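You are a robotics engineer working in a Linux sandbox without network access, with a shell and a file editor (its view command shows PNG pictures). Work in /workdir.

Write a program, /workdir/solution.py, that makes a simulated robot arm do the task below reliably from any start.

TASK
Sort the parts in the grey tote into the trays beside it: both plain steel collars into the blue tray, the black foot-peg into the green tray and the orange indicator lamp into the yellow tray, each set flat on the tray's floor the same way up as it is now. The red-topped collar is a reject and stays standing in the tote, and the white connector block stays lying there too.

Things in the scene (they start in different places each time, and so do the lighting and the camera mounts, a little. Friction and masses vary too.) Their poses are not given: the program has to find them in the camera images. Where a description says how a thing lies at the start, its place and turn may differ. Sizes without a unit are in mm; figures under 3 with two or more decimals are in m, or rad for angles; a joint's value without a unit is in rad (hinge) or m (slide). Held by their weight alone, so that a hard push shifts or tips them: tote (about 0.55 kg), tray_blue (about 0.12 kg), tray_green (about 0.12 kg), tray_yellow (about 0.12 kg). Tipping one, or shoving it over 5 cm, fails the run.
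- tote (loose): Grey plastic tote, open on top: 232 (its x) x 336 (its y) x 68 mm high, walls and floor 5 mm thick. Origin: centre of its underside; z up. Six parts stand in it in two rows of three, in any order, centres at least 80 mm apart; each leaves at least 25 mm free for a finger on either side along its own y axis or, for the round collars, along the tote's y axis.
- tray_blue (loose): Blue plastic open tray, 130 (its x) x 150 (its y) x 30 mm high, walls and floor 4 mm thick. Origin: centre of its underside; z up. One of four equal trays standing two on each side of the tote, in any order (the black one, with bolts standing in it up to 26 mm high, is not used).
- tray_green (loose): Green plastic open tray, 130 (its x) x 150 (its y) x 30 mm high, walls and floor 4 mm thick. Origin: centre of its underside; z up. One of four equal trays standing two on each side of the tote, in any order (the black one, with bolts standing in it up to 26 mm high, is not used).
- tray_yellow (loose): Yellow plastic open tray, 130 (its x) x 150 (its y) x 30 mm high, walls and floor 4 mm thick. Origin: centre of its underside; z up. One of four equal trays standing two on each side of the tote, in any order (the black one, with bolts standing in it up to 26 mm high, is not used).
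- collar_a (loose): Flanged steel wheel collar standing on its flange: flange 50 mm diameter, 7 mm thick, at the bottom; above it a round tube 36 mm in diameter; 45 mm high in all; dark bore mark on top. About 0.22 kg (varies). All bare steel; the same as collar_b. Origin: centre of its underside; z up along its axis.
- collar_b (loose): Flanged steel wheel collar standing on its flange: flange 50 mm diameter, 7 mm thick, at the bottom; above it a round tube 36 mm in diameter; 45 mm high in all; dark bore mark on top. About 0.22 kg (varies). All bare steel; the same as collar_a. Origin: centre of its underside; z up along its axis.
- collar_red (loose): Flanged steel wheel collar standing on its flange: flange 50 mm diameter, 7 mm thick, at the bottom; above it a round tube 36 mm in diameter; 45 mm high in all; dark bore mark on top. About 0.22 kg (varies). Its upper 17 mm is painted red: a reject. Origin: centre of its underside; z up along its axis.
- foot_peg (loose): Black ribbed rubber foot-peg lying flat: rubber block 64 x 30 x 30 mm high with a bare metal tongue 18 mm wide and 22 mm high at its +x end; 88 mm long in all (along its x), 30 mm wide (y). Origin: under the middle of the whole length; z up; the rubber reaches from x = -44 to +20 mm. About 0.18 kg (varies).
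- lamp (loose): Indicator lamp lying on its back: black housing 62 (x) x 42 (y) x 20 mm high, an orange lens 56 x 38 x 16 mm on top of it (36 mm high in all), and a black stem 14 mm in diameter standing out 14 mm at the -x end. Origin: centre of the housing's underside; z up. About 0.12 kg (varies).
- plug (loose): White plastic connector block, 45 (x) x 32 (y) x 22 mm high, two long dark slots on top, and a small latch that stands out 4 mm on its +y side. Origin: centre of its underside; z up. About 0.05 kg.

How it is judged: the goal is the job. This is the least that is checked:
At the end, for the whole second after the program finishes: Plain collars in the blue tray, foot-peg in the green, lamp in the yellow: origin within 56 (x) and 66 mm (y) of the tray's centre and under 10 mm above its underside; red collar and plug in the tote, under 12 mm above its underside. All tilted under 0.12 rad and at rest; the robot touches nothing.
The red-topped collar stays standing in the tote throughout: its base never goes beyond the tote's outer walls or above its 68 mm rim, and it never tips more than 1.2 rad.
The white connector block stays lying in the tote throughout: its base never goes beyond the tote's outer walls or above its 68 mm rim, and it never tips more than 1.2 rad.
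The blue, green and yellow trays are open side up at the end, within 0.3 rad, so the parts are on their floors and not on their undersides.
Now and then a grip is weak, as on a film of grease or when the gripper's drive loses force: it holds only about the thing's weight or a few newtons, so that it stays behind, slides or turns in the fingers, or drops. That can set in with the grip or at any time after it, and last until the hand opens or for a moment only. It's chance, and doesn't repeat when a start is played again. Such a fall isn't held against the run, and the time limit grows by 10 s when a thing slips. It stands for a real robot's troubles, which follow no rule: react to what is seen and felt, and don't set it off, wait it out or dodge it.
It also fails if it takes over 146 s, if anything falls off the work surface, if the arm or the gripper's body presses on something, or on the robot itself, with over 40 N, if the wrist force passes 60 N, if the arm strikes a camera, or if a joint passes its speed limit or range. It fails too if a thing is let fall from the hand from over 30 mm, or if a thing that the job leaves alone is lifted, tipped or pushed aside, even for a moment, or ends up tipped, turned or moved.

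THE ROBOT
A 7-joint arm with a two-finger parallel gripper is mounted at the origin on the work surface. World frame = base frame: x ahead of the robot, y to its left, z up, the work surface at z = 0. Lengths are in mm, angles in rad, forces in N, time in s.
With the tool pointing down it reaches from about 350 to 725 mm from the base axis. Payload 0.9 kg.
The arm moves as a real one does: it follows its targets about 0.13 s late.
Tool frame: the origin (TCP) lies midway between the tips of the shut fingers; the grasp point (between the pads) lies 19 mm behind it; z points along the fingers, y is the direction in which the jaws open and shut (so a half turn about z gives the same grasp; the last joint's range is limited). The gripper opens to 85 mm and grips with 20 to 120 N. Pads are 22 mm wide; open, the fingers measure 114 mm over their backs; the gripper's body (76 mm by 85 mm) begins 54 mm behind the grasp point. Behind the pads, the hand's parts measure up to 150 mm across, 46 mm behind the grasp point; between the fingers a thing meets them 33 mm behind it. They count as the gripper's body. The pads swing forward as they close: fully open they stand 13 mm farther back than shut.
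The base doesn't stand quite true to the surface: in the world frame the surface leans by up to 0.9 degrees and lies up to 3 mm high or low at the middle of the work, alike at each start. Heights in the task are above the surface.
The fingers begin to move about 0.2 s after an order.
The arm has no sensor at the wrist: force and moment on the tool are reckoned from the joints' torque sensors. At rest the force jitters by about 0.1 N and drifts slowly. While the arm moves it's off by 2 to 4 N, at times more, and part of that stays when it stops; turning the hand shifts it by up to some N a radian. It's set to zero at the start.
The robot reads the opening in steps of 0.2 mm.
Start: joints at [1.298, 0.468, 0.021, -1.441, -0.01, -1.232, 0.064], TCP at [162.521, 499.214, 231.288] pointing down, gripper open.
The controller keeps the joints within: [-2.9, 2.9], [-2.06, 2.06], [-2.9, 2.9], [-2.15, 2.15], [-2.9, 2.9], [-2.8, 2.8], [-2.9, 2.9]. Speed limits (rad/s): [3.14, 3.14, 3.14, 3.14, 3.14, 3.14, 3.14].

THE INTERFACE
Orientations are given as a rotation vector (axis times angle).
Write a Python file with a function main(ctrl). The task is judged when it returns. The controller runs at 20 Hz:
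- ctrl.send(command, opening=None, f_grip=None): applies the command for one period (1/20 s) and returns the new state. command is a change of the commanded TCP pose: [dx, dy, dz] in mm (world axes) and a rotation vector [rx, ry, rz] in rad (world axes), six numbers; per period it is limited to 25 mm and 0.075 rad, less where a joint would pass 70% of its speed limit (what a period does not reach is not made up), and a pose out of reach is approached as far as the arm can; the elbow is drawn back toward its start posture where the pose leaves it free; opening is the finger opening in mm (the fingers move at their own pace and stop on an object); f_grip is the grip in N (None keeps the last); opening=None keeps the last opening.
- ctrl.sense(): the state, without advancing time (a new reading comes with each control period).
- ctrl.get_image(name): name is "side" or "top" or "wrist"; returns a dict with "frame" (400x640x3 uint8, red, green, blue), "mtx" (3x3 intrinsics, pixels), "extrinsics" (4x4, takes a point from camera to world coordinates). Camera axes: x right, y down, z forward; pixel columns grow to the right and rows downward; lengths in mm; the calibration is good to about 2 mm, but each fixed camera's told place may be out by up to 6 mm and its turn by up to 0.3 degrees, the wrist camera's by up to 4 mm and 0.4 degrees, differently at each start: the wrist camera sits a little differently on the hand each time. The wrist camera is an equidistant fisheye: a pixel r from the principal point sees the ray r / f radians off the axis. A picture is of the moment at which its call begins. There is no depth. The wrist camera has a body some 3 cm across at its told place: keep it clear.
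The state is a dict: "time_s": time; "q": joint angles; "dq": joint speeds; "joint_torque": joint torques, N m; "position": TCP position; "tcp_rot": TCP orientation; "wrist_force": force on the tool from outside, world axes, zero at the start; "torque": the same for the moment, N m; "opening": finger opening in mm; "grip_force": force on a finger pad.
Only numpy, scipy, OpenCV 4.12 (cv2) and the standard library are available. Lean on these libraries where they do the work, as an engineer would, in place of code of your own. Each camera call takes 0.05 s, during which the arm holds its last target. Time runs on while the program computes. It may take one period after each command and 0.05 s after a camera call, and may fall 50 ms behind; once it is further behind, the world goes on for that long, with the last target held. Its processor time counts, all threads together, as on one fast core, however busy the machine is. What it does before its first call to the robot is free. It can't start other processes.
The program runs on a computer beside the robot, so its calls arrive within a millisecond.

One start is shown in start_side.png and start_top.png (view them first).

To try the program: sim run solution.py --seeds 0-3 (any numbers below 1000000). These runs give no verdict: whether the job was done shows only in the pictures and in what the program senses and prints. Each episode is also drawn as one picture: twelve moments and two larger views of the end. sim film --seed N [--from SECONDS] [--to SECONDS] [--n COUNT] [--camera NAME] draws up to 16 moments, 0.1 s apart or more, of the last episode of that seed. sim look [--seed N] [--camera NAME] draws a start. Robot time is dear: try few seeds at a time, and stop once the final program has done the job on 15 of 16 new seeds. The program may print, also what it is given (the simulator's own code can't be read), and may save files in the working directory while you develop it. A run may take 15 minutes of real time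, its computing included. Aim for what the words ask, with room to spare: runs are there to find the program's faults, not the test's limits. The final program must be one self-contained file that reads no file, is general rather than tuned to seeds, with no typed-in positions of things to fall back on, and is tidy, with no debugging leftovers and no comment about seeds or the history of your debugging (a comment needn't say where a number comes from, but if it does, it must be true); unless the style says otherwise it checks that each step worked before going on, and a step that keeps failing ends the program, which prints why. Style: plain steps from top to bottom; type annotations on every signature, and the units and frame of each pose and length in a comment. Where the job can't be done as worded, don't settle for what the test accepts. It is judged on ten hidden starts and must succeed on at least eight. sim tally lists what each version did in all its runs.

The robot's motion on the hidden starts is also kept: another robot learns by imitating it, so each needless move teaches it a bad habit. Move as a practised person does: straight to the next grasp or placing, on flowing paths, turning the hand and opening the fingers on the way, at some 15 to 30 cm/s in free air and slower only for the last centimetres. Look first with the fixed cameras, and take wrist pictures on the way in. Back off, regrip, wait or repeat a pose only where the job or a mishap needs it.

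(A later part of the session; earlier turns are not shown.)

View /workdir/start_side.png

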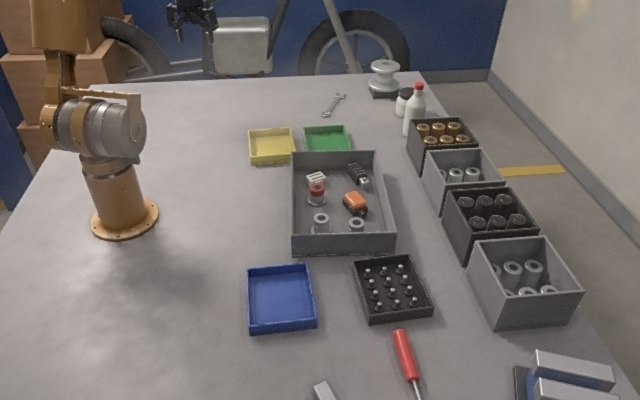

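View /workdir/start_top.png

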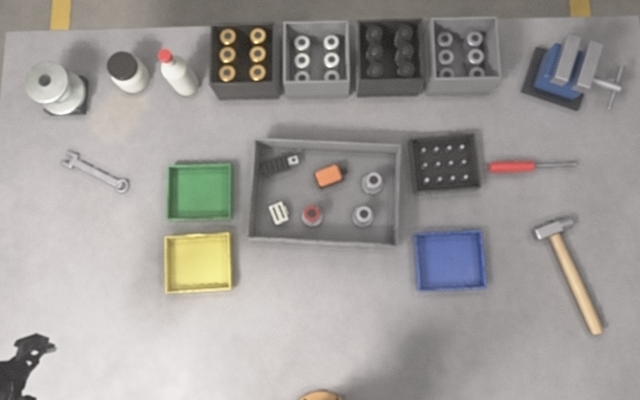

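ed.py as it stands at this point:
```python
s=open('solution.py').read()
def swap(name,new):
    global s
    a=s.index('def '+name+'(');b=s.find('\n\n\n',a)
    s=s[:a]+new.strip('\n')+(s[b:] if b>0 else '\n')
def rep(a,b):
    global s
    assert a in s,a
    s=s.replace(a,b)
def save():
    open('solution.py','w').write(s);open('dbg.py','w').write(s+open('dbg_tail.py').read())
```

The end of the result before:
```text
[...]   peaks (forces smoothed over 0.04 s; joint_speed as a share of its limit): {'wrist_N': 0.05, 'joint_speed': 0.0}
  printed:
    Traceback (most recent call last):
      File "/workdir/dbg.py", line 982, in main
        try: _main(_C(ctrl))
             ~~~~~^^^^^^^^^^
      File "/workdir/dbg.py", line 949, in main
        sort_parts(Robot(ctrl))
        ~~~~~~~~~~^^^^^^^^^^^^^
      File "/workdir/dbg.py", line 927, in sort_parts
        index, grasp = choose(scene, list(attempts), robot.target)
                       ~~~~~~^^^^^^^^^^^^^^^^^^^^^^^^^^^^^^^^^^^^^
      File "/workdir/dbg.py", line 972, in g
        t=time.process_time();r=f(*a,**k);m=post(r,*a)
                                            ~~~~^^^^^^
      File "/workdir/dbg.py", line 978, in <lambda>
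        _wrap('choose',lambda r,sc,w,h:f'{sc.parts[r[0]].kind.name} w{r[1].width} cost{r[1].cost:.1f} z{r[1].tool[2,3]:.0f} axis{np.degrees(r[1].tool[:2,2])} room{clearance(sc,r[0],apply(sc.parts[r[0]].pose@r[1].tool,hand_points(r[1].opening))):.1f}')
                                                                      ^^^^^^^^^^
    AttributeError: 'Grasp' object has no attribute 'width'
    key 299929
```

```bash
cd /workdir; sed -i 's/r\[1\].width/r[1].hold.width/' dbg_tail.py; python3 -c "from ed import *;save()"; for s in 17 39 19 23 33; do sim run dbg.py --seeds $s | grep -v -E "^1 run" | tee last.txt; grep -q Traceback last.txt && break; done
```

```text
seed 17: ran (32.83 s, 0.63 s of it while the program computed)
  peaks (forces smoothed over 0.04 s; joint_speed as a share of its limit): {'wrist_N': 22.38, 'joint_speed': 0.37}
  printed:
    0 choose collar w36 cost0.1 z19 axis[0. 0.] room10.3 cpu0.11
    2.89 match collar 0.82 d[ 7.1 -5.6] 0.00 cpu0.01
    4.14 grip True 34.8 F36 err[0.5 0.4 0.9] [0.7 0.2 9. ] 
    6.49 match collar 0.55 d[ 0.  -0.6] 0.00 cpu0.01
    7.59 carry True d[0.4 0.1 0.9] 34.8 [ 0.1  2.  14.2] 
    7.89 choose collar w36 cost0.2 z19 axis[0. 0.] room12.0 cpu0.10
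    9.59 match collar 0.88 d[ 0.2 -0.6] 0.00 cpu0.01
    10.64 grip True 34.8 F36 err[0.6 0.3 1.2] [0.3 0.7 8.4] 
    The grip on the collar has gone weak: putting it back.
    11.34 carry False d[193.1 196.9   4. ] 35.6 [0.  0.5 0.6] 
    12.59 identify W rest0 0.89 [636.3 -37.1] 0.00 
    12.59 find_again collar 0.89 [636.3 -37.1   8.6] up[ 0. -0.  1.] 
    12.59 choose collar w36 cost0.0 z19 axis[0. 0.] room11.7 cpu0.20
    13.23 match collar 0.90 d[0. 0.] 0.00 cpu0.01
    14.33 grip True 34.8 F37 err[0.6 0.3 1.2] [0.  0.6 7.4] 
    16.13 match collar 0.61 d[ 0.6 -0.4] 0.00 cpu0.00
    17.18 carry True d[0.4 0.3 1.2] 34.8 [-0.6  2.4 11.6] 
    17.48 choose lamp w38 cost4.9 z22 axis[ 0.  -4.6] room5.6 cpu0.10
    19.68 match lamp 0.69 d[ 0.2 -0.8] -0.01 cpu0.03
    20.73 grip True 37.4 F36 err[0.4 0.5 0.9] [-1.5  1.2 22.5] 
    22.28 match lamp 0.40 d[-0.7 -0.4] 0.00 cpu0.01
    23.33 carry True d[0.7 0.7 1.4] 37.3 [ 1.7 -1.6  5.2] 
    23.63 choose foot-peg w64 cost7.1 z19 axis[ 0.  11.4] room4.7 cpu0.07
    25.93 match foot-peg 0.68 d[-0.7  1.5] 0.08 cpu0.03
    26.98 grip True 62.5 F40 err[ 0.5 -0.2  1.9] [-6.   3.8 26.5] 
    29.43 match foot-peg 0.39 d[-1.4  0.8] 0.00 cpu0.01
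    30.33 carry True d[0.4 0.1 2.9] 61.9 [-1.1  0.   7.5] 
    All four parts are in their trays.
    key 306980
seed 17 drawn, picture: /workdir/pics/film_75_17.png
seed 39: ran (30.42 s, 0.92 s of it while the program computed)
  peaks (forces smoothed over 0.04 s; joint_speed as a share of its limit): {'wrist_N': 40.26, 'joint_speed': 0.29}
  printed:
    0 choose collar w36 cost0.3 z19 axis[0. 0.] room11.9 cpu0.11
    3.22 match collar 0.91 d[-0.4  1.4] 0.00 cpu0.01
    4.52 grip True 35.0 F36 err[0.4 0.2 0.6] [-2.8  2.1 15.9] 
    6.27 match collar 0.61 d[0.7 0.4] 0.00 cpu0.01
    7.42 carry True d[0.3 1.4 0.8] 34.8 [-1.   1.3  4.4] 
    7.72 choose lamp w42 cost0.7 z6 axis[0. 0.] room16.0 cpu0.11
    9.57 match lamp 0.83 d[-1.3 -0. ] 0.02 cpu0.03
    10.67 grip True 41.0 F39 err[0.4 0.2 0.3] [-0.1  1.9 21.7] 
    12.82 match lamp 0.53 d[-0.9 -0.1] 0.00 cpu0.01
    13.87 carry True d[0.3 0.4 1. ] 41.0 [-1.1 -1.3  5.7] 
    14.17 choose collar w36 cost0.8 z21 axis[ 7.3 -8.7] room10.8 cpu0.10
    16.57 match collar 0.91 d[-0.3 -0.1] 0.00 cpu0.01
    17.62 grip True 34.8 F36 err[0.6 0.1 1. ] [-1.8  1.9  7.7] 
    19.97 match collar 0.71 d[ 0.5 -0.6] 0.00 cpu0.01
    21.12 carry True d[0.9 0.  1.2] 34.8 [-1.  -0.3  2.4] 
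    21.42 choose foot-peg w64 cost8.0 z19 axis[-4.5 11.4] room5.3 cpu0.13
    22.82 match foot-peg 0.83 d[ 1.1 -0.3] 0.06 cpu0.04
    23.82 grip True 67.6 F30 err[3.4 0.3 2.7] [-4.4 -2.2 36.8] 
    26.27 match foot-peg 0.36 d[ 3.4 -2.1] 0.00 cpu0.01
    27.07 carry False d[ 0.1 -0.2  5.1] 61.7 [-0.   2.2 17.4] 
    28.32 identify W rest0 0.81 [ 412.1 -250. ] 0.79 
    28.32 find_again foot-peg 0.81 [ 412.1 -250.     5.3] up[ 0. -0.  1.] 
    All four parts are in their trays.
    key 285225
seed 39 drawn, picture: /workdir/pics/film_76_39.png
seed 19: ran (28.95 s, 0.8 s of it while the program computed)
  peaks (forces smoothed over 0.04 s; joint_speed as a share of its limit): {'wrist_N': 22.33, 'joint_speed': 0.48}
  printed:
    0 choose collar w36 cost0.0 z19 axis[0. 0.] room14.1 cpu0.12
    3.45 match collar 0.89 d[-2.5 -5.7] 0.00 cpu0.01
    4.7 grip True 34.8 F36 err[0.5 0.3 0.9] [-1.2  3.2 11.7] 
    6.95 match collar 0.60 d[-0.2  0.1] 0.00 cpu0.01
    8.05 carry True d[0.5 0.2 1. ] 34.8 [-1.3  2.6 10.3] 
    8.35 choose collar w36 cost0.3 z19 axis[0. 0.] room12.5 cpu0.07
    10.15 match collar 0.85 d[-1.   0.6] 0.00 cpu0.01
    11.2 grip True 34.8 F36 err[0.4 0.1 1.1] [0.3 1.4 5.6] 
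    13.2 match collar 0.59 d[-0.8 -0.9] 0.00 cpu0.01
    14.25 carry True d[ 0.3 -0.   1.2] 34.8 [-0.5  2.9  6.5] 
    14.55 choose lamp w42 cost0.5 z6 axis[0. 0.] room21.1 cpu0.07
    16.5 match lamp 0.81 d[-1.1  1. ] 0.01 cpu0.04
    17.65 grip True 41.0 F38 err[0.5 0.2 0.9] [-1.9  4.  23.4] 
    19.45 match lamp 0.46 d[-1.8 -0.2] 0.00 cpu0.01
    20.55 carry True d[0.3 0.6 1. ] 41.0 [-1.4  1.1  6.1] 
    20.85 choose foot-peg w64 cost7.1 z21 axis[ -0.  -22.3] room4.0 cpu0.10
    22.45 match foot-peg 0.68 d[ 0.3 -2.4] 0.02 cpu0.04
    23.5 grip True 62.5 F34 err[0.6 0.8 1.5] [-6.9 -0.9 24.4] 
    25.5 match foot-peg 0.46 d[-0.2  0.7] 0.00 cpu0.01
    26.5 carry True d[0.6 0.5 1.8] 61.4 [-1.7 -0.3  7. ] 
    All four parts are in their trays.
    key 302422
seed 19 drawn, picture: /workdir/pics/film_77_19.png
seed 23: ran (28.08 s, 0.53 s of it while the program computed)
  peaks (forces smoothed over 0.04 s; joint_speed as a share of its limit): {'wrist_N': 36.38, 'joint_speed': 0.32}
  printed:
    0 choose collar w36 cost0.0 z19 axis[0. 0.] room12.4 cpu0.06
    2.43 match collar 0.89 d[-1.6  4.1] 0.00 cpu0.01
    3.73 grip True 35.0 F36 err[0.3 0.7 1. ] [-2.3  1.6 14.3] 
    5.28 match collar 0.53 d[0.3 0.2] 0.00 cpu0.01
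    6.43 carry True d[0.5 0.6 0.7] 34.8 [-1.5 -1.4  4.9] 
    6.73 choose collar w36 cost0.2 z19 axis[0. 0.] room13.6 cpu0.10
    8.88 match collar 0.84 d[0.9 0.8] 0.00 cpu0.01
    9.93 grip True 35.0 F36 err[0.4 0.4 1. ] [-3.6 -0.9 13.9] 
    11.93 match collar 0.48 d[0.4 0.2] 0.00 cpu0.01
    13.03 carry True d[0.1 0.8 1.1] 34.8 [-2.1 -2.3  4.9] 
    13.33 choose lamp w42 cost2.4 z10 axis[-22.3   0. ] room6.0 cpu0.08
    15.08 match lamp 0.76 d[ 0.  -0.3] 0.00 cpu0.04
    16.18 grip True 41.0 F37 err[ 0.1 -0.1  1. ] [ 0.   4.5 13.3] 
    18.18 match lamp 0.42 d[1.2 1. ] 0.00 cpu0.01
    19.23 carry True d[0.3 0.2 1.6] 41.0 [-1.4  1.5  7. ] 
    19.53 choose foot-peg w64 cost4.7 z17 axis[0. 0.] room14.1 cpu0.06
    21.83 match foot-peg 0.71 d[ 0.9 -2.2] -0.02 cpu0.03
    22.88 grip True 65.0 F29 err[-0.7 -0.   1.7] [-5.4  7.3 34.8] 
    24.63 match foot-peg 0.43 d[2.4 1.9] 0.00 cpu0.01
    25.58 carry True d[0.5 0.1 3.1] 62.0 [-4.1  0.5 19. ] 
    All four parts are in their trays.
    key 291411
seed 23 drawn, picture: /workdir/pics/film_78_23.png
seed 33: ran (28.41 s, 0.51 s of it while the program computed)
  peaks (forces smoothed over 0.04 s; joint_speed as a share of its limit): {'wrist_N': 20.89, 'joint_speed': 0.37}
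  printed:
    0 choose collar w36 cost0.0 z19 axis[0. 0.] room21.7 cpu0.06
    2.96 match collar 0.89 d[-0.1 -0.3] 0.00 cpu0.01
    4.26 grip True 34.8 F36 err[0.6 0.3 0.9] [-0.4  0.2  9.4] 
    6.31 match collar 0.48 d[0.6 0.2] 0.00 cpu0.01
    7.41 carry True d[0.4 0.1 0.9] 34.8 [-2.3  1.  16.7] 
    7.71 choose collar w36 cost0.0 z19 axis[0. 0.] room17.4 cpu0.03
    9.16 match collar 0.89 d[1.  1.3] 0.00 cpu0.01
    10.26 grip True 35.0 F35 err[0.5 0.6 1. ] [-2.2  2.2 14.3] 
    12.01 match collar 0.45 d[-0.2 -0.9] 0.00 cpu0.01
    13.11 carry True d[0.3 0.  1.1] 34.8 [-1.6  2.3 16. ] 
    13.41 choose foot-peg w30 cost1.3 z7 axis[0. 0.] room6.7 cpu0.03
    15.66 match foot-peg 0.71 d[ 0.7 -0.2] 0.03 cpu0.04
    16.81 grip True 29.2 F36 err[0.3 0.1 0.5] [-3.6  1.2 19. ] 
    18.36 match foot-peg 0.46 d[-0.3 -0.2] 0.00 cpu0.01
    19.51 carry True d[0.4 0.5 0.7] 29.2 [-2.  -1.2  9.6] 
    19.81 choose lamp w38 cost3.1 z22 axis[0. 0.] room6.1 cpu0.02
    21.66 match lamp 0.75 d[-0.3 -1.3] 0.01 cpu0.04
    22.66 grip True 36.9 F41 err[0.7 0.4 1.1] [ 0.4  0.6 19.5] 
    24.86 match lamp 0.50 d[-1.1  0.1] 0.00 cpu0.01
    25.96 carry True d[0.5 0.1 1.2] 36.9 [0.1 0.3 5.9] 
    All four parts are in their trays.
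    key 299929
seed 33 drawn, picture: /workdir/pics/film_79_33.png
```

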